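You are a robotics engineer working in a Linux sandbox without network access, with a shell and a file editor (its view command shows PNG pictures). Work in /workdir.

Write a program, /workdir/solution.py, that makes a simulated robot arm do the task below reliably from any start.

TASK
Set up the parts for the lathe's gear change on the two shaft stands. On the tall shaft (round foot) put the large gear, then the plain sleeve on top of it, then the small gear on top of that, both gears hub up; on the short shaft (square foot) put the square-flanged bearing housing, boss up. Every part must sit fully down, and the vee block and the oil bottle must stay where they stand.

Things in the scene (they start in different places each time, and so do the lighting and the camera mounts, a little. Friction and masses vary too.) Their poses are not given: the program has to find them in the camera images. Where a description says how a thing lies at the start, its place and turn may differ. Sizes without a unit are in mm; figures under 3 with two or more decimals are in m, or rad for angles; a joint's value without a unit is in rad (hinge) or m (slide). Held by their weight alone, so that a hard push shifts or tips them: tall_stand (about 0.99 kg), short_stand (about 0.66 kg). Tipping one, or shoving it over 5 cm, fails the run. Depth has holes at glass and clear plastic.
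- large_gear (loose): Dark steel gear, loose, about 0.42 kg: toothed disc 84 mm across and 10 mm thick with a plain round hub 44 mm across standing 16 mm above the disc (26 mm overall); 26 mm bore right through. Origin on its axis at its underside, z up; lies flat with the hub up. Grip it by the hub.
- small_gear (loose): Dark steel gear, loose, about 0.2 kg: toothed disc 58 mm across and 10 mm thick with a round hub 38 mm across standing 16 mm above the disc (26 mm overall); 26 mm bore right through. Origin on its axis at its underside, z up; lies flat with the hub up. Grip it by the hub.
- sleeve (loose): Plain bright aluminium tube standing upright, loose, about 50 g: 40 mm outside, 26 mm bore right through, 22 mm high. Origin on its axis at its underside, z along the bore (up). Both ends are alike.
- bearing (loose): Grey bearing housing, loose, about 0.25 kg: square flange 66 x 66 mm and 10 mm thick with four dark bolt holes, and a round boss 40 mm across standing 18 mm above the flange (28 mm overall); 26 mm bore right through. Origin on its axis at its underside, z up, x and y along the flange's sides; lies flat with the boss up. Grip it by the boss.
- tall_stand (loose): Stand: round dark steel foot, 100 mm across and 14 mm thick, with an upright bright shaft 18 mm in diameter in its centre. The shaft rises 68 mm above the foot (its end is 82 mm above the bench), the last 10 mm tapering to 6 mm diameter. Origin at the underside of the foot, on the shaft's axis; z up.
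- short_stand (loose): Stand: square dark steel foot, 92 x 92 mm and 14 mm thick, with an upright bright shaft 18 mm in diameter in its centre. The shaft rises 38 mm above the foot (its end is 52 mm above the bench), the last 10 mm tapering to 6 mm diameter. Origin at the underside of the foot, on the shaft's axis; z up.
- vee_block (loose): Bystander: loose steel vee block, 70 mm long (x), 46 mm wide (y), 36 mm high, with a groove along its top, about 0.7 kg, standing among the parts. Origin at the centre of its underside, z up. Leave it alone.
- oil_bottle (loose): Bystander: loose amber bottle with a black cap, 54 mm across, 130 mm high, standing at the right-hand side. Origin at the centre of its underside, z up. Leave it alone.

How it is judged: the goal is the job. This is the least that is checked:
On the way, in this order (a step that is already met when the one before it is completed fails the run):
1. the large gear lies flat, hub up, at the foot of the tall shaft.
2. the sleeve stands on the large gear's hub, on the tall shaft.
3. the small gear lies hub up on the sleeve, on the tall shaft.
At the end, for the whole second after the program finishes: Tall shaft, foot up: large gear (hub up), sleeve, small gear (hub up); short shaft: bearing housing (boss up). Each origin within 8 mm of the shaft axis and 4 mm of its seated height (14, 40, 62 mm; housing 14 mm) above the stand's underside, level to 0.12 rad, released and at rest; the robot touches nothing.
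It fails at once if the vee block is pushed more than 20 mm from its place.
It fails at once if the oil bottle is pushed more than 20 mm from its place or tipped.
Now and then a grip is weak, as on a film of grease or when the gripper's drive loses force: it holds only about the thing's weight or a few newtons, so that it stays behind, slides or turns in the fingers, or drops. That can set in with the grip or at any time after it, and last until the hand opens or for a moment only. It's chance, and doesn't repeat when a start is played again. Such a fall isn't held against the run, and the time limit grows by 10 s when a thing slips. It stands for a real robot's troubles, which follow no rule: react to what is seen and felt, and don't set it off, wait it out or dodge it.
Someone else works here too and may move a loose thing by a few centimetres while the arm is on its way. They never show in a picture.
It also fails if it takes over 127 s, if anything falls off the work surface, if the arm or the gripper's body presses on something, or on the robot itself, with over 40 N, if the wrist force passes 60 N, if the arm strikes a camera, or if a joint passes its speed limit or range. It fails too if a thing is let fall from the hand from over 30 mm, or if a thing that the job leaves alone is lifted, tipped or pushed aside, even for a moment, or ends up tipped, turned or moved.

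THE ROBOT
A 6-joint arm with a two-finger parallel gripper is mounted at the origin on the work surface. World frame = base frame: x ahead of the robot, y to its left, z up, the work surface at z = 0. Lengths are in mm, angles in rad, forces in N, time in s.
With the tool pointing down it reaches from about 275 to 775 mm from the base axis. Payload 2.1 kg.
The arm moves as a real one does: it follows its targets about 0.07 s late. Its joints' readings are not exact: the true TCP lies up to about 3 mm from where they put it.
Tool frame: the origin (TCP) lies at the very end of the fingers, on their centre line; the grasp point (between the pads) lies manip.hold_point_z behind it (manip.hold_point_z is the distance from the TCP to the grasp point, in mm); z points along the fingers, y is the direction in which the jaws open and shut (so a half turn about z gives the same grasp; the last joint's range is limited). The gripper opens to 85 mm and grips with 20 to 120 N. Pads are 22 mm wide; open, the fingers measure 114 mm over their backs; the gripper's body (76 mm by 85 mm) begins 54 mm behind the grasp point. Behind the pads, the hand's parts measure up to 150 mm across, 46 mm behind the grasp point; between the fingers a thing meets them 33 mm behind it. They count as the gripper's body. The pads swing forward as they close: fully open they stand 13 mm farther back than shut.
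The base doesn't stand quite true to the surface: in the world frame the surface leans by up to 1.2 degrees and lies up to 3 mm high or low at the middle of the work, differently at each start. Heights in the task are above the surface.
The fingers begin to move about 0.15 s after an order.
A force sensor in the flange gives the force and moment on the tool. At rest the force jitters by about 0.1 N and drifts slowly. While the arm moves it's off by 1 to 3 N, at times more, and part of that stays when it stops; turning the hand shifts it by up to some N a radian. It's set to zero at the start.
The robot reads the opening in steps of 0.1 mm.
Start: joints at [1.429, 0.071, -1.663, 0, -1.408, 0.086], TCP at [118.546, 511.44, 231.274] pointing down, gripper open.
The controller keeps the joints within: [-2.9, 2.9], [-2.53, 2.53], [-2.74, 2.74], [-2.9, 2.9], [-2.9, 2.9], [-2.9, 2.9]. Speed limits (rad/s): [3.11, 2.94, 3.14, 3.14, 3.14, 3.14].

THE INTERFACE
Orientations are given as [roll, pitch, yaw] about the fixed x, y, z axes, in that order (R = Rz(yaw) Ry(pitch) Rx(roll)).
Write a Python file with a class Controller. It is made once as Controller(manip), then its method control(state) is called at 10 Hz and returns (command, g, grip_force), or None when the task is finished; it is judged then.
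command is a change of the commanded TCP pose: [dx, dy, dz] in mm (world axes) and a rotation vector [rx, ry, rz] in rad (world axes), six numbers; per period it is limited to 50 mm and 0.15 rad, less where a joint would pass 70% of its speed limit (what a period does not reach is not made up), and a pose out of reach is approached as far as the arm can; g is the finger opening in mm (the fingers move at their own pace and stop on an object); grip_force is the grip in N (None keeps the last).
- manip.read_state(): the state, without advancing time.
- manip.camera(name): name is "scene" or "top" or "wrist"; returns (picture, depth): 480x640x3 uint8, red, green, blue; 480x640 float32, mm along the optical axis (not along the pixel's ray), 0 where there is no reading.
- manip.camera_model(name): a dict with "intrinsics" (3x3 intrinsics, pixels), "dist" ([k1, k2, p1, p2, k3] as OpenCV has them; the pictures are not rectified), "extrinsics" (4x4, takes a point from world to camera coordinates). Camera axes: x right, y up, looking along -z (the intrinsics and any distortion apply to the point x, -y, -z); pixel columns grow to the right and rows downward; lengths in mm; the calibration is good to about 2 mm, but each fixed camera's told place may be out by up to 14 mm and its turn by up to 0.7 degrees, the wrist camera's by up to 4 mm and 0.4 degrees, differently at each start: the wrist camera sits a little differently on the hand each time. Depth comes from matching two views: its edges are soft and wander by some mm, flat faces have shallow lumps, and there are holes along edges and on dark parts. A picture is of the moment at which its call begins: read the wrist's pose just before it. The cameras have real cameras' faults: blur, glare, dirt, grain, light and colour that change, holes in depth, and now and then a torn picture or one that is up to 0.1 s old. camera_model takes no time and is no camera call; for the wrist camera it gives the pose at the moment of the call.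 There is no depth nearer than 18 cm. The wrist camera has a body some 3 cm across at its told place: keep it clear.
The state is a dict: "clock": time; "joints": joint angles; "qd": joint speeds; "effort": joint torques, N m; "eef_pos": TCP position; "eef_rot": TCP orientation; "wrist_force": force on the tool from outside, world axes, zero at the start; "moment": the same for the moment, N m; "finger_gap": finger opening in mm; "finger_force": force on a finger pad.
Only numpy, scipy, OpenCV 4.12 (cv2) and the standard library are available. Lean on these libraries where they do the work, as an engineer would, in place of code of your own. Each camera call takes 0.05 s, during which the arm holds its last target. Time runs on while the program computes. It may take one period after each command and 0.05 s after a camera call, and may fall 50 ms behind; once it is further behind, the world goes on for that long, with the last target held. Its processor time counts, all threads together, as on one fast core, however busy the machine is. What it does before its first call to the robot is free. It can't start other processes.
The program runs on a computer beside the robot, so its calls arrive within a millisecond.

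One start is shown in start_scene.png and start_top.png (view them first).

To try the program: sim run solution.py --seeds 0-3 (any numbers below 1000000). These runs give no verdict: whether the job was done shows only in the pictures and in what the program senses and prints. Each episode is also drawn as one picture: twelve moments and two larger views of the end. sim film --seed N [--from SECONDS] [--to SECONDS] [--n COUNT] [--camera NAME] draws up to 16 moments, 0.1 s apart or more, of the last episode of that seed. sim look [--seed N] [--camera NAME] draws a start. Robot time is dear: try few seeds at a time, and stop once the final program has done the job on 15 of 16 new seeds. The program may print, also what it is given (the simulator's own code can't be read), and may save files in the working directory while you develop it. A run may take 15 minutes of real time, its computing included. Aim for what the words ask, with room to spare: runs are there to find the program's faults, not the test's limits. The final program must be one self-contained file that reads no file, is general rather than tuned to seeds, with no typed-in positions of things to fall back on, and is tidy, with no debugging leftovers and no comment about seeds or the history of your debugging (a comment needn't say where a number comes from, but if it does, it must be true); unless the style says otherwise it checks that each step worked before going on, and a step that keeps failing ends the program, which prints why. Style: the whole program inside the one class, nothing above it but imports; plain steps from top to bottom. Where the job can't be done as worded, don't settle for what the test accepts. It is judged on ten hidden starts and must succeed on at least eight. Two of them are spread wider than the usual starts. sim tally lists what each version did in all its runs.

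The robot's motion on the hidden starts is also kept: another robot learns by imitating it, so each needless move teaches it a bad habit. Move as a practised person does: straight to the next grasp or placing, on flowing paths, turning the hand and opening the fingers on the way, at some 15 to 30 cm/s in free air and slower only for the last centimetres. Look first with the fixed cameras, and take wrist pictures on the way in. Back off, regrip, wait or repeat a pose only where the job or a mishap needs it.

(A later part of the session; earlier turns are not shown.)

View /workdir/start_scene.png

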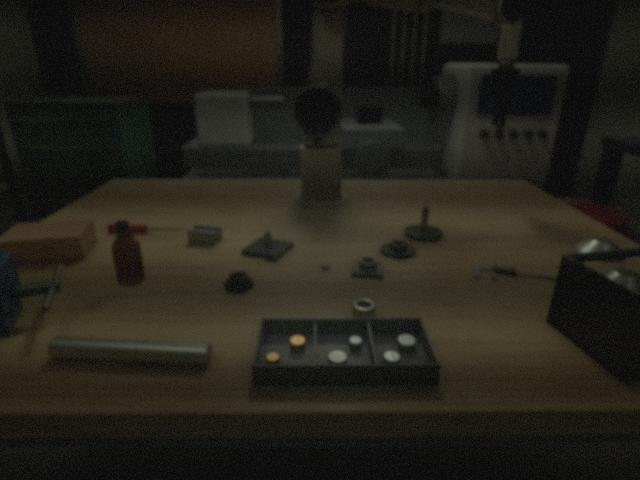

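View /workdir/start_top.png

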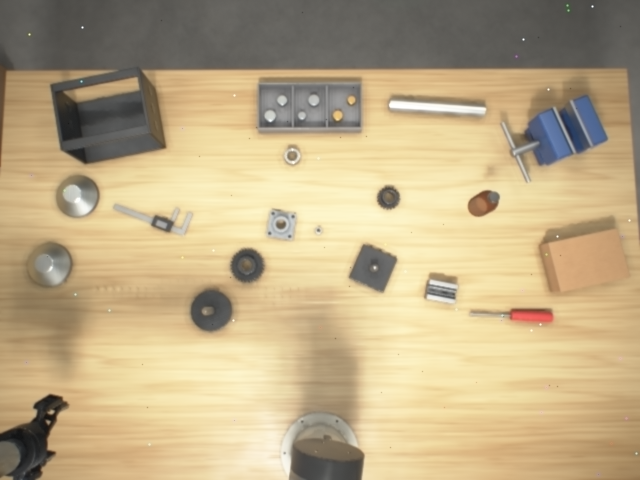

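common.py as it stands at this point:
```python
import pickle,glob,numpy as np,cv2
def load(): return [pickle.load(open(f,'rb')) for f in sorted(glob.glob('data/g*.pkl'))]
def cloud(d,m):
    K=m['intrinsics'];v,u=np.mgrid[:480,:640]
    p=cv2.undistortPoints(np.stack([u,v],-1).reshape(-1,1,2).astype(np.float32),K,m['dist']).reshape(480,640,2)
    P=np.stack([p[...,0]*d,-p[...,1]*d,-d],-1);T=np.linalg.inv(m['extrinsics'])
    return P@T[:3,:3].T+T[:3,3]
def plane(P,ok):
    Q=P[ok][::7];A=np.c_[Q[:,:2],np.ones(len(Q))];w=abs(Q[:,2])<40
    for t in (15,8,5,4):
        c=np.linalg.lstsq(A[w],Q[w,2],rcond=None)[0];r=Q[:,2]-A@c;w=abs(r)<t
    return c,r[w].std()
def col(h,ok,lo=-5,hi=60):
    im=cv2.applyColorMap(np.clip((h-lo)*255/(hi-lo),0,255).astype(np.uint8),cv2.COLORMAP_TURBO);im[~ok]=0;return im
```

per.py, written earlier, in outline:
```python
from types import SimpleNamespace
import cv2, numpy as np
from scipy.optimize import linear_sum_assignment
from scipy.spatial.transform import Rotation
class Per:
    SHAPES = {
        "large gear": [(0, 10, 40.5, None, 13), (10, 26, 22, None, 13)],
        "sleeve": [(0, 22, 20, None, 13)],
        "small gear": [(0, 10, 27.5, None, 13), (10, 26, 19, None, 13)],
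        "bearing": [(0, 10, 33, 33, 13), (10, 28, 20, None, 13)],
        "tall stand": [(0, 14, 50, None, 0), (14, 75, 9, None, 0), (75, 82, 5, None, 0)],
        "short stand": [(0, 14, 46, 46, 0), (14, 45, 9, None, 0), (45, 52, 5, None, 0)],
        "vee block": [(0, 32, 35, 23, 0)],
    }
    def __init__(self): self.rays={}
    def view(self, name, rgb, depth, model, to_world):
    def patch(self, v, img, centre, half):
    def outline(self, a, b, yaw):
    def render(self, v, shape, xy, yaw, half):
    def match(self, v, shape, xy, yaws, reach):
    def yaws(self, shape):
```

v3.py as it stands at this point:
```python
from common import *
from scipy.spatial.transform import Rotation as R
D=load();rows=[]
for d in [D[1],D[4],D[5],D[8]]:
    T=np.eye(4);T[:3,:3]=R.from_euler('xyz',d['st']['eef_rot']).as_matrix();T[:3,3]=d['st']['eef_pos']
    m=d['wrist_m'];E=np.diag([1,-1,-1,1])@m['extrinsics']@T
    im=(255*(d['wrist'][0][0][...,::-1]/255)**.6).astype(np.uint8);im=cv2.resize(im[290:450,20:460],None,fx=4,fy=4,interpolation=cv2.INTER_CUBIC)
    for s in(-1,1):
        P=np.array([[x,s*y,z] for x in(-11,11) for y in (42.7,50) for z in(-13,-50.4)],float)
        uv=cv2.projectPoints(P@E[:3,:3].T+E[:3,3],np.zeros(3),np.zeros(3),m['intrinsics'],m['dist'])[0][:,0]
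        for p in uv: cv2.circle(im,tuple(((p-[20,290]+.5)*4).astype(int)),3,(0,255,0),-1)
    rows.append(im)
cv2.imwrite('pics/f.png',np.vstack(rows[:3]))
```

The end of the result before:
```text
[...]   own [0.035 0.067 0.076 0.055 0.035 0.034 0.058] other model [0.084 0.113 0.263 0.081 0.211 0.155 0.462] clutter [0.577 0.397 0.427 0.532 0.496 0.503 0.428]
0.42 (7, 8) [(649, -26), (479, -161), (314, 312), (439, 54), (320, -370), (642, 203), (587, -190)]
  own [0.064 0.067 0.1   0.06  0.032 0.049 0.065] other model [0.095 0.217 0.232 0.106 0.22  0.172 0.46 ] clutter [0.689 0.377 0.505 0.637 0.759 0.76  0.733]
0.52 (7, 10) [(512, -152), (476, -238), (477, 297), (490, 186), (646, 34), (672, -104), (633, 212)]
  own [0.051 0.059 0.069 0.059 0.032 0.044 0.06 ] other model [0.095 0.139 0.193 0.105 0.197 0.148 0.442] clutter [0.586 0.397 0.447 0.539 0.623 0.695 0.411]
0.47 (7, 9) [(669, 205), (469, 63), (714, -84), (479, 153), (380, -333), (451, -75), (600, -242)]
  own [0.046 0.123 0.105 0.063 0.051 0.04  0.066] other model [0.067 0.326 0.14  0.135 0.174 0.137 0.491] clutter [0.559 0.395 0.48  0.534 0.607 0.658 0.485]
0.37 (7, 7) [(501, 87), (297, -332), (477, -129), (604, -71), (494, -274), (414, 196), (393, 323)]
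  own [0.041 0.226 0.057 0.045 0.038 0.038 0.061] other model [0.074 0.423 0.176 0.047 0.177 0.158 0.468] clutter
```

```bash
cd /workdir; (cat per.py; cat <<'E'
import pickle,time
class Controller(Per):
    def __init__(s,m):
        Per.__init__(s);s.m=m;s.g=None;s.log=[];s.shots=[];s.gap=85
    def control(s,st):
        s.st=st
        if s.g is None: s.g=s.run();s.p=st['eef_pos'].copy();s.R=Rotation.from_euler('xyz',st['eef_rot'])
        s.log.append((st,s.p.copy()))
        r=next(s.g,None)
        if r is None: pickle.dump((s.log,s.shots,s.info),open(f'data/e{time.time_ns()}.pkl','wb'))
        return r
    def shot(s,tag):
        st=s.m.read_state();mod=s.m.camera_model('wrist');im=s.m.camera('wrist');s.shots.append((tag,st,mod,im,s.m.read_state()));return im,mod
    def step(s,p,R):
        c=np.r_[p-s.p,(R*s.R.inv()).as_rotvec()];s.p=p.copy();s.R=R;return c,s.gap,40
    def go(s,p,yaw,v=200,shots=None):
        p0=s.p.copy();R0=s.R;w=(Rotation.from_euler('xyz',[np.pi,0,yaw])*R0.inv()).as_rotvec()
        n=int(max(np.linalg.norm(p-p0)/v,np.linalg.norm(w)/.9)*15)+3
        for i in range(1,n+1):
            u=i/n;u=u*u*(3-2*u)
            yield s.step(p0+(p-p0)*u,Rotation.from_rotvec(w*u)*R0)
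            if shots and i>n-12: s.shot(shots)
    def wait(s,n):
        for i in range(n): yield s.step(s.p,s.R)
    def run(s):
        mod=s.m.camera_model('top');rgb,d=s.m.camera('top')
        r,_,_=s.survey(s.view('top',rgb,d,mod,np.linalg.inv(mod['extrinsics'])));s.info={k:f.xy for k,f in r.items()}
        s.shot('start')
        for k in ['large gear','tall stand','sleeve','bearing','short stand','small gear']:
            xy=r[k].xy;a=np.arctan2(xy[1],xy[0])
            yield from s.go(np.r_[xy,150],a,shots='m'+k)
            yield from s.wait(3);s.shot(k);s.shot(k)
            if k in('large gear','tall stand'):
                for da in (1.5,-1.5):
                    if da<0: yield from s.go(np.r_[xy,150],a)
                    yield from s.go(np.r_[xy,150],a+da);yield from s.wait(3);s.shot(k)
            yield from s.go(np.r_[xy,100 if 'stand' in k else 55],a,shots='m'+k);yield from s.wait(3);s.shot(k)
            yield from s.go(np.r_[xy,150],a)
        c=[np.array([x,y]) for x in range(350,650,20) for y in range(-200,200,20)]
        xy=max(c,key=lambda q:min(np.linalg.norm(q-f.xy) for f in r.values()));s.gap=0
        yield from s.go(np.r_[xy,150],0);yield from s.go(np.r_[xy,60],0);yield from s.wait(3)
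        im,mod=s.shot('touch');v=s.view('wrist',*im,mod,np.linalg.inv(mod['extrinsics']));z=v.plane@np.r_[xy,1]
        yield from s.go(np.r_[xy,z+8],0);yield from s.wait(3);f0=s.st['wrist_force'][2]
        while s.st['wrist_force'][2]-f0<4 and s.p[2]>z-9:
            yield s.step(s.p-[0,0,.4],s.R);print(round(s.st['eef_pos'][2]-z,2),round(s.p[2]-z,2),round(s.st['wrist_force'][2]-f0,1),end=' | ')
        yield from s.go(np.r_[xy,40],0)
E
) > exp1.py; sim run exp1.py --seeds 4-5; ls pics
```

```text
seed 4: stopped at 64.46 s: the program stopped with an error, or used up its computing time (64.46 s, 0.51 s of it while the program computed)
  peaks (forces smoothed over 0.04 s; joint_speed as a share of its limit): {'wrist_N': 6.61, 'joint_speed': 0.26}
  printed:
    Traceback (most recent call last):
      File "/workdir/exp1.py", line 112, in control
        if r is None: pickle.dump((s.log,s.shots,s.info),open(f'data/e{time.time_ns()}.pkl','wb'))
                      ~~~~~~~~~~~^^^^^^^^^^^^^^^^^^^^^^^^^^^^^^^^^^^^^^^^^^^^^^^^^^^^^^^^^^^^^^^^^
    OSError: [Errno 27] File too large
    7.92 7.6 -0.2 | 7.93 7.2 -0.0 | 7.84 6.8 0.3 | 7.3 6.4 -0.0 | 6.65 6.0 0.0 | 6.03 5.6 0.2 | 5.54 5.2 0.4 | 5.12 4.8 0.0 | 4.69 4.4 0.2 | 4.28 4.0 0.6 | 3.88 3.6 0.3 | 3.48 3.2 0.2 | 3.22 2.8 7.0 | 
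seed 5: stopped at 74.28 s: the program stopped with an error, or used up its computing time (74.28 s, 0.53 s of it while the program computed)
  peaks (forces smoothed over 0.04 s; joint_speed as a share of its limit): {'wrist_N': 7.19, 'joint_speed': 0.26}
  printed:
    Traceback (most recent call last):
      File "/workdir/exp1.py", line 112, in control
        if r is None: pickle.dump((s.log,s.shots,s.info),open(f'data/e{time.time_ns()}.pkl','wb'))
                      ~~~~~~~~~~~^^^^^^^^^^^^^^^^^^^^^^^^^^^^^^^^^^^^^^^^^^^^^^^^^^^^^^^^^^^^^^^^^
    OSError: [Errno 27] File too large
    8.06 7.6 -0.1 | 8.06 7.2 0.0 | 8.04 6.8 -0.1 | 7.59 6.4 0.2 | 6.92 6.0 0.2 | 6.3 5.6 0.4 | 5.76 5.2 0.2 | 5.3 4.8 -0.1 | 4.86 4.4 0.2 | 4.46 4.0 0.2 | 4.03 3.6 -0.0 | 3.64 3.2 -0.0 | 3.24 2.8 0.0 | 2.83 2.4 0.1 | 2.44 2.0 -0.0 | 2.04 1.6 0.4 | 1.7 1.2 3.6 | 1.64 0.8 6.5 | 
seed 4 drawn, picture: /workdir/pics/film_14_4.png
seed 5 drawn, picture: /workdir/pics/film_14_5.png
2 run
d0.png
d1.png
f.png
film_14_4.png
film_14_5.png
h.png
tops.png
w.png
```

```bash
cd /workdir; ls -la data/e*; cat > salv.py <<'E'
import pickle,glob
for i,f in enumerate(sorted(glob.glob('data/e1*.pkl'))):
    u=pickle._Unpickler(open(f,'rb'))
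    try:u.load()
    except Exception as e:print(repr(e))
    st=u.metastack+[u.stack]
    log=st[0][0];shots=[x for x in st[1] if isinstance(x,tuple) and len(x)==5]
    print(len(log),len(shots),[s[0] for s in shots])
    pickle.dump((log,shots),open(f'data/x{i}.pkl','wb'))
E
python3 salv.py
```

View /workdir/pics/film_14_4.png

```text
-rw-r--r-- 1 agent agent 67108864 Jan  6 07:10 data/e1799219426010225104.pkl
-rw-r--r-- 1 agent agent 67108864 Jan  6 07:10 data/e1799219432765952726.pkl
EOFError()
562 31 ['start', 'mlarge gear', 'mlarge gear', 'mlarge gear', 'mlarge gear', 'mlarge gear', 'mlarge gear', 'mlarge gear', 'mlarge gear', 'mlarge gear', 'mlarge gear', 'mlarge gear', 'mlarge gear', 'large gear', 'large gear', 'large gear', 'large gear', 'mlarge gear', 'mlarge gear', 'mlarge gear', 'mlarge gear', 'mlarge gear', 'mlarge gear', 'mlarge gear', 'mlarge gear', 'mlarge gear', 'mlarge gear', 'mlarge gear', 'mlarge gear', 'large gear', 'mtall stand']
EOFError()
660 31 ['start', 'mlarge gear', 'mlarge gear', 'mlarge gear', 'mlarge gear', 'mlarge gear', 'mlarge gear', 'mlarge gear', 'mlarge gear', 'mlarge gear', 'mlarge gear', 'mlarge gear', 'mlarge gear', 'large gear', 'large gear', 'large gear', 'large gear', 'mlarge gear', 'mlarge gear', 'mlarge gear', 'mlarge gear', 'mlarge gear', 'mlarge gear', 'mlarge gear', 'mlarge gear', 'mlarge gear', 'mlarge gear', 'mlarge gear', 'mlarge gear', 'large gear', 'mtall stand']
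```

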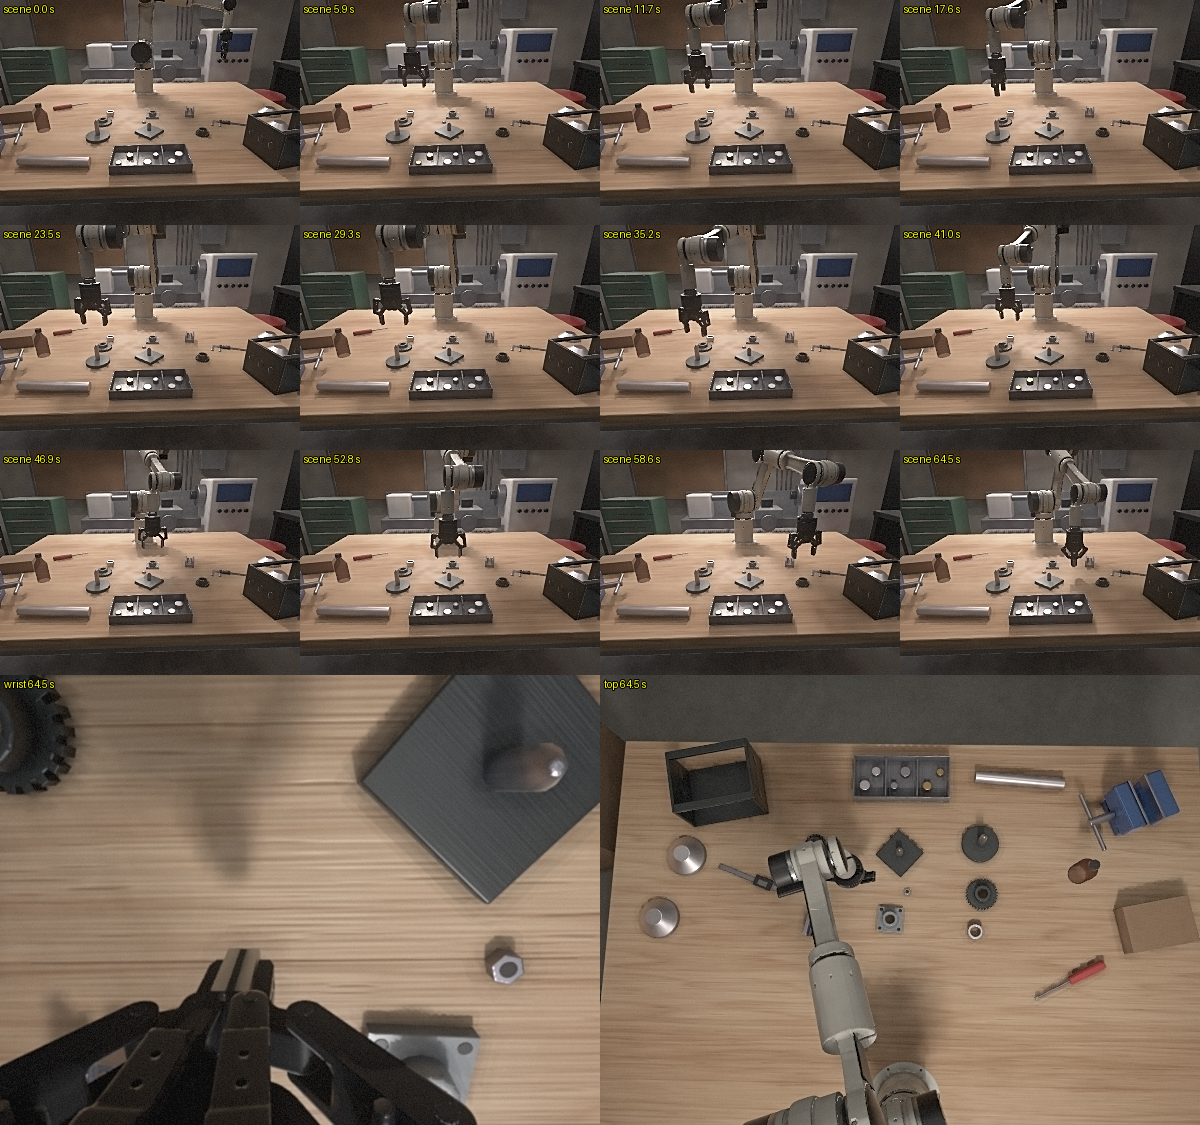

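```bash
cd /workdir; cat > t2.py <<'E'
from common import *
from per import *
import time
cv2.setNumThreads(1)
np.set_printoptions(precision=2,suppress=True,linewidth=200)
p=Per();ims=[]
for n,xy0 in ((0,(516,-197)),(1,(505,-79))):
    log,shots=pickle.load(open(f'data/x{n}.pkl','rb'))
    if n==0:
        for st,c in log[:64:2]+log[64:72]: print(round(st['clock'],2),c,st['eef_pos']-c,st['wrist_force'])
    for tag,st,mod,(rgb,d),st2 in shots[1:-1]:
        t=time.time();v=p.view('wrist',rgb,d,mod,np.linalg.inv(mod['extrinsics']))
        f=p.match(v,p.SHAPES['large gear'],np.array(xy0,float),[0],40);t=time.time()-t
        f=p.match(v,p.SHAPES['large gear'],f.xy,[0],6)
        g=p.match(v,p.SHAPES['bearing'],f.xy,p.yaws(p.SHAPES['bearing']),6)
        w=v.bench@np.r_[f.xy,0,1]
        print(tag,round(st['clock'],2),st['eef_pos'],round(st['eef_rot'][2],2),'->',w[:3],round(f.misfit,3),round(g.misfit,3),round(f.share,2),v.plane[:2]*1000,round(t,3))
        if tag=='large gear':
            h=p.patch(v,v.height,f.xy,70);r=p.render(v,p.SHAPES['large gear'],f.xy,0,70)
            ims.append(np.vstack([p.patch(v,rgb,f.xy,70)[...,::-1],col(np.nan_to_num(h),np.isfinite(h),-5,35),col(np.nan_to_num(h-r),np.isfinite(h),-10,10)]))
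cv2.imwrite('pics/g.png',cv2.resize(np.hstack(ims),None,fx=1.4,fy=1.4))
E
python3 t2.py
```

View /workdir/pics/g.png

```text
0.0 [118.51 511.43 231.24] [0. 0. 0.] [0. 0. 0.]
0.81 [119.65 509.4  231.  ] [-0.76  1.47  0.72] [0.39 0.2  0.51]
1.01 [122.97 503.48 230.32] [-1.26  2.18  0.4 ] [ 0.15  0.85 -0.16]
1.21 [128.33 493.92 229.23] [-1.71  3.1   0.49] [ 0.01  0.32 -0.16]
1.41 [135.58 480.99 227.75] [-2.24  4.03  0.55] [ 0.66  0.53 -0.32]
1.61 [144.58 464.95 225.91] [-2.72  4.91  0.65] [-0.4  -0.11  0.16]
1.81 [155.18 446.06 223.74] [-3.17  5.73  0.74] [ 0.56  1.32 -0.2 ]
2.01 [167.23 424.57 221.28] [-3.58  6.48  0.84] [-0.47  0.76  0.87]
2.21 [180.59 400.75 218.54] [-3.94  7.13  0.92] [-1.18  1.75  0.93]
2.41 [195.11 374.85 215.57] [-4.19  7.91  0.99] [-0.82  1.59 -0.74]
2.61 [210.66 347.14 212.4 ] [-4.44  8.45  1.05] [-0.84  1.53  0.77]
2.81 [227.07 317.86 209.04] [-4.71  8.9   1.12] [-1.02  2.15  0.13]
3.01 [244.22 287.3  205.53] [-4.93  9.28  1.19] [-0.71  3.6  -0.45]
3.21 [261.94 255.69 201.91] [-5.11  9.59  1.26] [1.01 3.62 0.59]
3.41 [280.11 223.31 198.19] [-5.28  9.74  1.31] [0.34 3.19 0.4 ]
3.61 [298.56 190.41 194.42] [-5.6   9.65  1.35] [-0.14  5.88  0.2 ]
3.81 [317.16 157.24 190.62] [-5.64  9.71  1.55] [-0.8   3.38  0.15]
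4.01 [335.76 124.08 186.82] [-6.04  9.47  1.28] [-0.66  3.8  -1.34]
4.21 [354.21  91.18 183.04] [-6.17  9.33  1.12] [ 0.26  4.49 -0.43]
4.41 [372.37  58.8  179.33] [-6.17  9.19  1.11] [-0.45  4.34  0.55]
4.61 [390.1   27.19 175.7 ] [-6.12  8.95  1.08] [ 0.64  5.56 -0.13]
4.81 [407.24  -3.38 172.2 ] [-6.02  8.64  1.04] [0.51 4.73 1.14]
5.01 [423.66 -32.65 168.84] [-5.87  8.27  0.99] [-0.21  6.43 -0.43]
5.21 [439.21 -60.36 165.66] [-5.67  7.8   0.91] [ 1.22  6.16 -0.92]
5.41 [453.73 -86.26 162.69] [-4.84  7.34  1.  ] [ 0.67  6.5  -0.72]
5.61 [ 467.09 -110.08  159.96] [-4.04  6.82  0.78] [1.73 6.77 0.12]
5.81 [ 479.14 -131.57  157.5 ] [-3.46  6.17  0.69] [1.71 6.71 0.95]
6.06 [ 489.74 -150.46  155.33] [-3.34  5.28  0.2 ] [ 1.52  7.88 -0.83]
6.36 [ 498.74 -166.5   153.49] [-2.49  4.56  0.59] [ 0.24  7.08 -0.32]
6.66 [ 505.99 -179.43  152.01] [-1.95  3.49  0.38] [1.12 7.   0.05]
6.96 [ 511.35 -188.99  150.91] [-1.25  2.42  0.28] [2.06 7.12 0.34]
7.26 [ 514.67 -194.91  150.23] [-0.79  1.38  0.15] [1.88 7.55 0.23]
7.56 [ 515.81 -196.94  150.  ] [-0.13  0.26  0.04] [ 1.89  7.42 -0.16]
7.71 [ 515.81 -196.94  150.  ] [ 0.04 -0.    0.06] [ 1.89  7.29 -0.04]
7.81 [ 515.81 -196.94  150.  ] [0.05 0.   0.06] [ 1.84  7.22 -0.43]
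7.91 [ 515.81 -196.94  150.  ] [0.04 0.01 0.04] [ 1.76  7.38 -0.44]
8.11 [ 515.81 -196.94  150.  ] [0.06 0.04 0.07] [ 1.71  7.27 -0.31]
8.21 [ 515.81 -196.94  150.  ] [0.05 0.04 0.06] [ 2.23  7.22 -0.35]
8.31 [ 515.81 -196.94  150.  ] [0.06 0.04 0.06] [2.15 7.44 0.2 ]
8.41 [ 515.81 -196.94  150.  ] [0.03 0.05 0.06] [ 0.84  7.14 -0.08]
mlarge gear 5.91 [ 481.42 -135.58  157.03] -0.22 -> [ 527.88 -197.25   -1.93] 0.022 0.107 0.97 [-13.94  -0.4 ] 0.037
mlarge gear 6.06 [ 486.4  -145.18  155.53] -0.24 -> [ 527.86 -197.54   -1.89] 0.02 0.111 0.98 [-13.82  -0.39] 0.008
mlarge gear 6.21 [ 491.75 -153.75  155.25] -0.26 -> [ 527.7  -197.48   -1.9 ] 0.021 0.105 0.97 [-13.68  -0.31] 0.007
mlarge gear 6.36 [ 496.24 -161.94  154.08] -0.28 -> [ 527.53 -197.6    -1.89] 0.02 0.103 0.98 [-13.62  -0.29] 0.008
mlarge gear 6.51 [ 500.33 -169.38  153.14] -0.3 -> [ 527.3  -197.62   -1.89] 0.02 0.103 0.97 [-13.63  -0.2 ] 0.008
mlarge gear 6.66 [ 504.04 -175.94  152.39] -0.31 -> [ 527.36 -197.58   -1.91] 0.019 0.105 0.98 [-13.52  -0.16] 0.008
mlarge gear 6.81 [ 507.32 -181.7   151.74] -0.33 -> [ 527.44 -197.67   -1.88] 0.019 0.104 0.96 [-13.55  -0.28] 0.008
mlarge gear 6.96 [ 510.1  -186.56  151.19] -0.34 -> [ 527.2  -197.64   -1.89] 0.018 0.099 0.98 [-13.49  -0.4 ] 0.008
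mlarge gear 7.11 [ 512.21 -190.5   150.73] -0.35 -> [ 527.06 -197.84   -1.89] 0.017 0.103 0.97 [-13.55  -0.16] 0.008
mlarge gear 7.26 [ 513.88 -193.53  150.38] -0.36 -> [ 526.99 -197.77   -1.87] 0.021 0.101 0.97 [-13.53  -0.12] 0.008
mlarge gear 7.41 [ 515.06 -195.59  150.16] -0.36 -> [ 527.   -197.9    -1.89] 0.02 0.101 0.96 [-13.48  -0.27] 0.008
mlarge gear 7.56 [ 515.68 -196.68  150.04] -0.36 -> [ 527.16 -197.79   -1.87] 0.021 0.101 0.97 [-13.38  -0.07] 0.008
large gear 7.91 [ 515.85 -196.93  150.04] -0.36 -> [ 527.05 -197.84   -1.9 ] 0.021 0.104 0.96 [-13.52  -0.29] 0.008
large gear 7.96 [ 515.86 -196.91  150.05] -0.36 -> [ 527.13 -197.9    -1.9 ] 0.02 0.103 0.95 [-13.32  -0.26] 0.008
large gear 11.01 [ 515.83 -196.92  150.06] 1.14 -> [ 528.02 -197.43   -1.91] 0.016 0.107 0.98 [-15.36  -3.99] 0.008
large gear 16.86 [ 515.91 -196.94  150.08] -1.86 -> [ 526.66 -197.19   -1.86] 0.018 0.098 0.98 [-9.63 -1.79] 0.008
mlarge gear 18.61 [ 516.   -196.97   90.68] -0.92 -> [ 526.72 -197.96   -1.74] 0.019 0.098 0.97 [-11.57  -0.01] 0.008
mlarge gear 18.76 [ 516.01 -196.98   85.64] -0.84 -> [ 526.7  -198.12   -1.74] 0.019 0.099 0.97 [-12.15   0.2 ] 0.008
mlarge gear 18.91 [ 516.07 -197.01   81.11] -0.77 -> [ 526.89 -198.16   -1.74] 0.02 0.101 0.96 [-12.34   0.02] 0.008
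mlarge gear 19.06 [ 516.06 -196.99   76.61] -0.7 -> [ 526.9  -198.21   -1.73] 0.021 0.099 0.97 [-12.41   0.09] 0.008
mlarge gear 19.21 [ 516.03 -196.99   72.42] -0.63 -> [ 527.06 -198.31   -1.72] 0.021 0.096 0.97 [-12.61   0.2 ] 0.008
mlarge gear 19.36 [ 516.03 -196.99   68.57] -0.57 -> [ 526.97 -198.29   -1.72] 0.021 0.096 0.97 [-12.86   0.16] 0.007
mlarge gear 19.51 [ 515.98 -196.98   65.09] -0.52 -> [ 527.02 -198.23   -1.73] 0.02 0.101 0.96 [-12.97   0.01] 0.008
mlarge gear 19.66 [ 515.95 -196.96   62.02] -0.47 -> [ 527.03 -198.28   -1.71] 0.019 0.1 0.96 [-12.95  -0.08] 0.008
mlarge gear 19.81 [ 515.91 -196.96   59.45] -0.43 -> [ 527.15 -198.33   -1.71] 0.021 0.1 0.97 [-13.43   0.02] 0.008
mlarge gear 19.96 [ 515.88 -196.94   57.42] -0.4 -> [ 527.18 -198.36   -1.7 ] 0.02 0.098 0.97 [-13.75   0.08] 0.008
mlarge gear 20.11 [ 515.84 -196.98   55.99] -0.38 -> [ 527.16 -198.38   -1.72] 0.021 0.099 0.96 [-13.65  -0.02] 0.008
mlarge gear 20.26 [ 515.81 -196.97   55.22] -0.37 -> [ 527.1  -198.34   -1.72] 0.021 0.101 0.97 [-13.81  -0.09] 0.007
large gear 20.61 [ 515.85 -196.96   55.06] -0.36 -> [ 527.15 -198.27   -1.72] 0.021 0.104 0.96 [-13.54  -0.11] 0.008
mlarge gear 5.13 [462.81 -12.79 159.14] 0.01 -> [511.57 -78.16  -5.36] 0.02 0.1 0.93 [-1.11 17.73] 0.008
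mlarge gear 5.28 [469.28 -22.96 157.38] -0.01 -> [511.41 -78.43  -5.38] 0.019 0.107 0.93 [-1.   17.75] 0.008
mlarge gear 5.43 [475.75 -31.86 156.75] -0.04 -> [511.17 -78.29  -5.4 ] 0.019 0.101 0.91 [-1.12 17.73] 0.007
mlarge gear 5.58 [481.36 -40.56 155.37] -0.06 -> [511.37 -78.55  -5.46] 0.019 0.107 0.93 [-1.19 17.61] 0.008
mlarge gear 5.73 [486.47 -48.46 154.21] -0.08 -> [511.33 -78.73  -5.47] 0.017 0.104 0.92 [-1.03 17.67] 0.008
mlarge gear 5.88 [491.08 -55.48 153.26] -0.1 -> [511.43 -78.88  -5.48] 0.018 0.106 0.91 [-0.97 17.82] 0.008
mlarge gear 6.03 [495.09 -61.59 152.41] -0.11 -> [511.12 -78.99  -5.5 ] 0.019 0.099 0.93 [-1.19 17.7 ] 0.008
mlarge gear 6.18 [498.54 -66.81 151.72] -0.12 -> [510.85 -79.27  -5.53] 0.018 0.099 0.91 [-1.01 17.79] 0.008
mlarge gear 6.33 [501.35 -71.06 151.12] -0.14 -> [511.   -79.23  -5.53] 0.019 0.101 0.92 [-1.2 17.9] 0.008
mlarge gear 6.48 [503.51 -74.34 150.67] -0.14 -> [510.81 -79.29  -5.56] 0.017 0.096 0.92 [-1.1  17.71] 0.008
mlarge gear 6.63 [505.02 -76.56 150.36] -0.15 -> [510.78 -79.44  -5.59] 0.018 0.097 0.89 [-1.01 17.7 ] 0.008
mlarge gear 6.78 [505.83 -77.76 150.23] -0.15 -> [510.79 -79.45  -5.55] 0.016 0.096 0.93 [-0.95 17.87] 0.008
large gear 7.13 [506.03 -78.03 150.22] -0.15 -> [510.69 -79.37  -5.57] 0.017 0.098 0.93 [-1.1  17.71] 0.008
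large gear 7.18 [506.02 -78.01 150.22] -0.15 -> [510.71 -79.28  -5.56] 0.017 0.1 0.9 [-1.15 17.74] 0.008
large gear 10.33 [506.16 -78.03 150.19] 1.35 -> [511.4  -74.71  -5.58] 0.019 0.102 0.9 [-1.34 18.01] 0.008
large gear 16.18 [506.11 -78.06 150.24] -1.65 -> [506.14 -79.61  -5.59] 0.017 0.096 0.9 [-1.37 17.45] 0.008
mlarge gear 17.93 [506.02 -78.04  90.72] -0.71 -> [509.26 -80.31  -5.57] 0.019 0.096 0.93 [-1.17 17.7 ] 0.008
mlarge gear 18.08 [506.02 -78.04  85.69] -0.63 -> [509.63 -80.44  -5.58] 0.019 0.094 0.93 [-1.11 17.46] 0.008
mlarge gear 18.23 [506.09 -78.04  81.14] -0.56 -> [509.76 -80.25  -5.59] 0.02 0.095 0.94 [-1.15 17.54] 0.008
mlarge gear 18.38 [506.1  -78.04  76.68] -0.49 -> [509.86 -80.1   -5.58] 0.02 0.097 0.95 [-1.11 17.77] 0.008
mlarge gear 18.53 [506.08 -78.04  72.48] -0.42 -> [510.13 -80.06  -5.59] 0.019 0.094 0.93 [-1.28 17.67] 0.008
mlarge gear 18.68 [506.05 -78.05  68.61] -0.36 -> [510.34 -80.    -5.57] 0.021 0.093 0.92 [-1.34 17.81] 0.008
mlarge gear 18.83 [506.07 -78.02  65.18] -0.31 -> [510.43 -79.95  -5.58] 0.019 0.096 0.92 [-1.3  17.64] 0.008
mlarge gear 18.98 [506.06 -78.04  62.14] -0.26 -> [510.54 -79.81  -5.59] 0.021 0.093 0.91 [-1.23 17.83] 0.008
mlarge gear 19.13 [506.04 -78.04  59.58] -0.22 -> [510.69 -79.7   -5.58] 0.02 0.094 0.91 [-1.33 17.7 ] 0.008
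mlarge gear 19.28 [506.05 -78.03  57.57] -0.19 -> [510.79 -79.56  -5.58] 0.02 0.092 0.92 [-1.56 17.74] 0.008
mlarge gear 19.43 [506.03 -78.04  56.15] -0.17 -> [510.81 -79.54  -5.6 ] 0.019 0.094 0.93 [-1.2  17.82] 0.008
mlarge gear 19.58 [506.03 -78.04  55.4 ] -0.16 -> [511.   -79.56  -5.61] 0.022 0.096 0.91 [-1.36 17.8 ] 0.008
large gear 19.93 [506.06 -77.99  55.23] -0.15 -> [510.85 -79.54  -5.59] 0.022 0.09 0.92 [-1.37 17.78] 0.008
```

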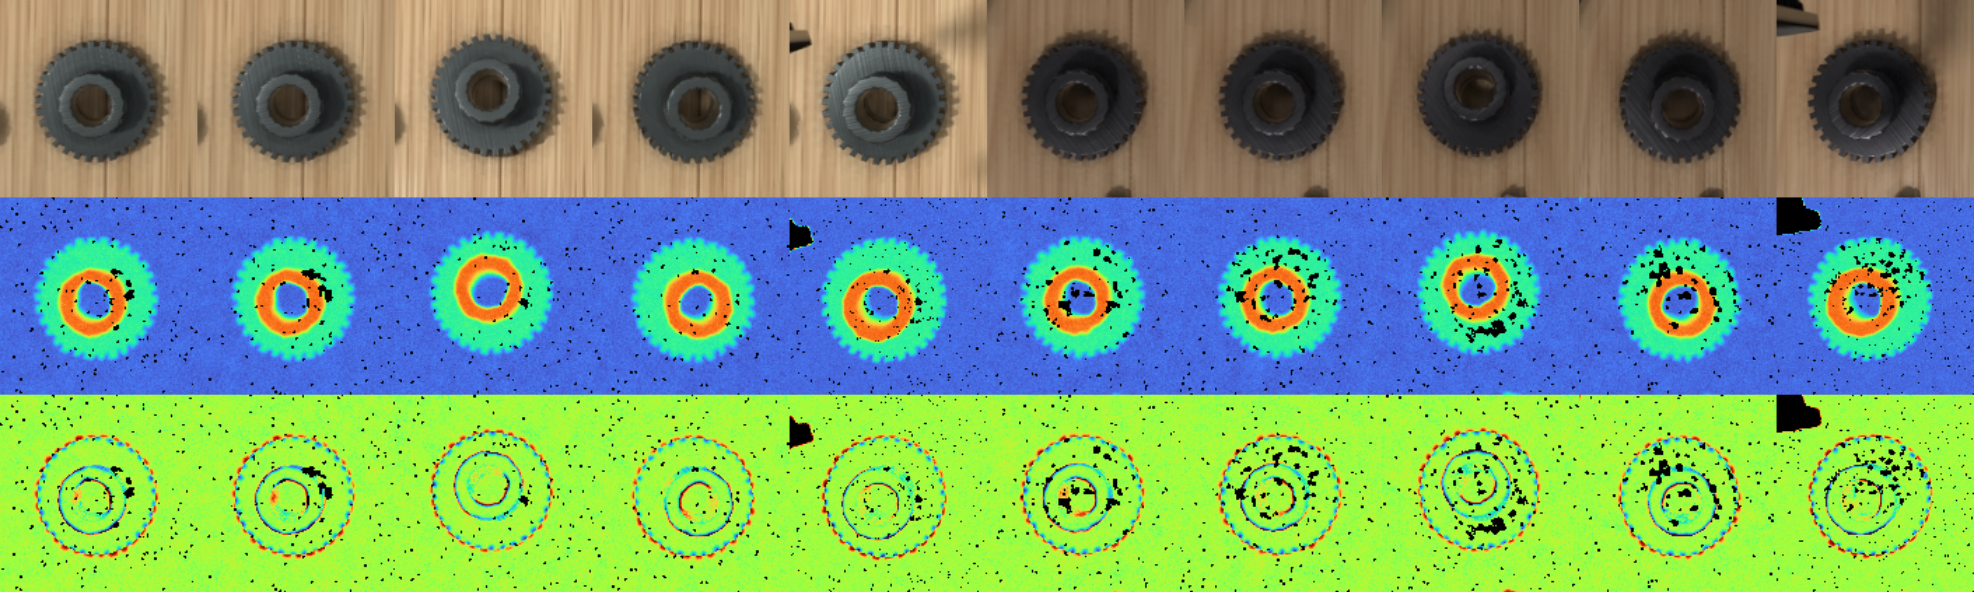

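```bash
cd /workdir; cat > t3.py <<'E'
from common import *
from scipy.spatial.transform import Rotation as R
from scipy.ndimage import map_coordinates
from scipy.optimize import minimize
import time
np.set_printoptions(precision=2,suppress=True,linewidth=200)
def fit(rgb,m,st):
    T=np.eye(4);T[:3,:3]=R.from_euler('xyz',st['eef_rot']).as_matrix();T[:3,3]=st['eef_pos']
    E=np.diag([1,-1,-1,1])@m['extrinsics']@T
    y=st['finger_gap']/2;z=-13
    def px(P): return cv2.projectPoints(P.reshape(-1,3)@E[:3,:3].T+E[:3,3],np.zeros(3),np.zeros(3),m['intrinsics'],m['dist'])[0][:,0]
    segs=[((8,-y,z),(-8,-y,z)),((-11,-y,z-4),(-11,-y,z-33)),((-8,y,z),(8,y,z)),((-11,y,z-20),(-11,y,z-4)),((10.5,-y-6,z-.5),(10.5,-y-1,z-.5)),((10.5,y+1,z-.5),(10.5,y+6,z-.5))]
    P=np.concatenate([np.linspace(a,b,12) for a,b in segs]);Q=np.concatenate([np.tile(np.subtract(b,a)*.01,(12,1)) for a,b in segs])
    uv=px(P);t=px(P+Q)-uv;t/=np.linalg.norm(t,axis=1)[:,None];n=np.c_[t[:,1],-t[:,0]]
    J=np.stack([px(P+e)-uv for e in np.eye(3)],-1)
    g=cv2.GaussianBlur(np.sqrt(rgb.mean(2,dtype=np.float32)),(0,0),1.)
    def score(d):
        q=uv+np.einsum('pij,...j->...pi',J,d)
        f=lambda q:map_coordinates(g,[q[...,1],q[...,0]],order=1)
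        return np.tanh((f(q+n)-f(q-n))/1.5).mean(-1)
    G=np.mgrid[-6:6.1:.75,-6:6.1:.75,-6:6.1:.75].reshape(3,-1).T
    d=G[score(G).argmax()];r=minimize(lambda d:-score(d),d,method='Powell',options=dict(xtol=.02))
    im=rgb[...,::-1].copy();im=cv2.resize(im[290:450,40:420],None,fx=2,fy=2)
    for p in px(P+r.x): cv2.circle(im,tuple(((p-[40,290]+.5)*2).astype(int)),1,(0,255,0),-1)
    return r.x,-r.fun,im
A=[];ims=[]
for d in load():
    t=time.time();o=[fit(d['wrist'][i][0],d['wrist_m'],d['st']) for i in range(3)];print(*[x[0] for x in o],round(o[0][1],2),round((time.time()-t)/3,3));A.append(o[0][0]);ims.append(o[0][2])
print(np.mean(A,0),np.std(A,0))
for n in(0,1):
    log,shots=pickle.load(open(f'data/x{n}.pkl','rb'))
    for k in (0,13,15,16):
        _,st,m,(rgb,d),_=shots[k];print(n,fit(rgb,m,st)[:2])
cv2.imwrite('pics/f.png',np.vstack([np.hstack(ims[i*2:i*2+2]) for i in range(4)]))
E
python3 t3.py
```

View /workdir/pics/f.png

```text
[-2.68 -1.76 -1.74] [-2.69 -1.77 -1.73] [-2.68 -1.76 -1.74] 0.84 0.033
[-2.93  2.12 -2.83] [-2.99  2.11 -2.75] [-2.97  2.14 -2.78] 0.8 0.031
[-0.75  1.1  -2.76] [-0.73  1.1  -2.77] [-0.72  1.09 -2.77] 0.83 0.031
[-0.6   0.89  2.23] [-0.6   0.89  2.23] [-0.6   0.88  2.23] 0.88 0.029
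[-3.93  1.44 -0.18] [-3.92  1.44 -0.18] [-3.93  1.42 -0.18] 0.81 0.033
[1.93 1.74 0.67] [1.91 1.74 0.73] [1.89 1.75 0.77] 0.78 0.036
[-1.15 -0.09 -2.11] [-1.13 -0.09 -2.13] [-1.14 -0.09 -2.14] 0.87 0.033
[-1.06  2.19 -3.99] [-1.05  2.2  -4.02] [-1.04  2.18 -4.02] 0.88 0.034
[-1.87 -0.53 -1.69] [-1.83 -0.5  -1.78] [-1.87 -0.53 -1.7 ] 0.9 0.034
[-1.07  2.5  -1.63] [-1.07  2.5  -1.64] [-1.07  2.51 -1.64] 0.75 0.034
[-3.45 -1.62  0.8 ] [-3.44 -1.61  0.81] [-3.41 -1.61  0.68] 0.92 0.033
[-4.    1.93 -0.05] [-4.01  1.92 -0.02] [-4.04  1.93  0.02] 0.83 0.03
[-1.8   0.83 -1.11] [1.64 1.42 1.73]
0 (array([-0.6 ,  0.86,  2.23]), np.float32(0.88255286))
0 (array([-0.47,  1.  ,  2.19]), np.float32(0.91138864))
0 (array([-0.48,  1.  ,  2.21]), np.float32(0.8830828))
0 (array([0.14, 0.96, 2.32]), np.float32(0.6298779))
1 (array([1.89, 1.77, 0.74]), np.float32(0.776149))
1 (array([1.63, 1.76, 0.33]), np.float32(0.61966723))
1 (array([1.86, 1.79, 0.82]), np.float32(0.78817105))
1 (array([2.34, 1.91, 0.56]), np.float32(0.8445025))
```

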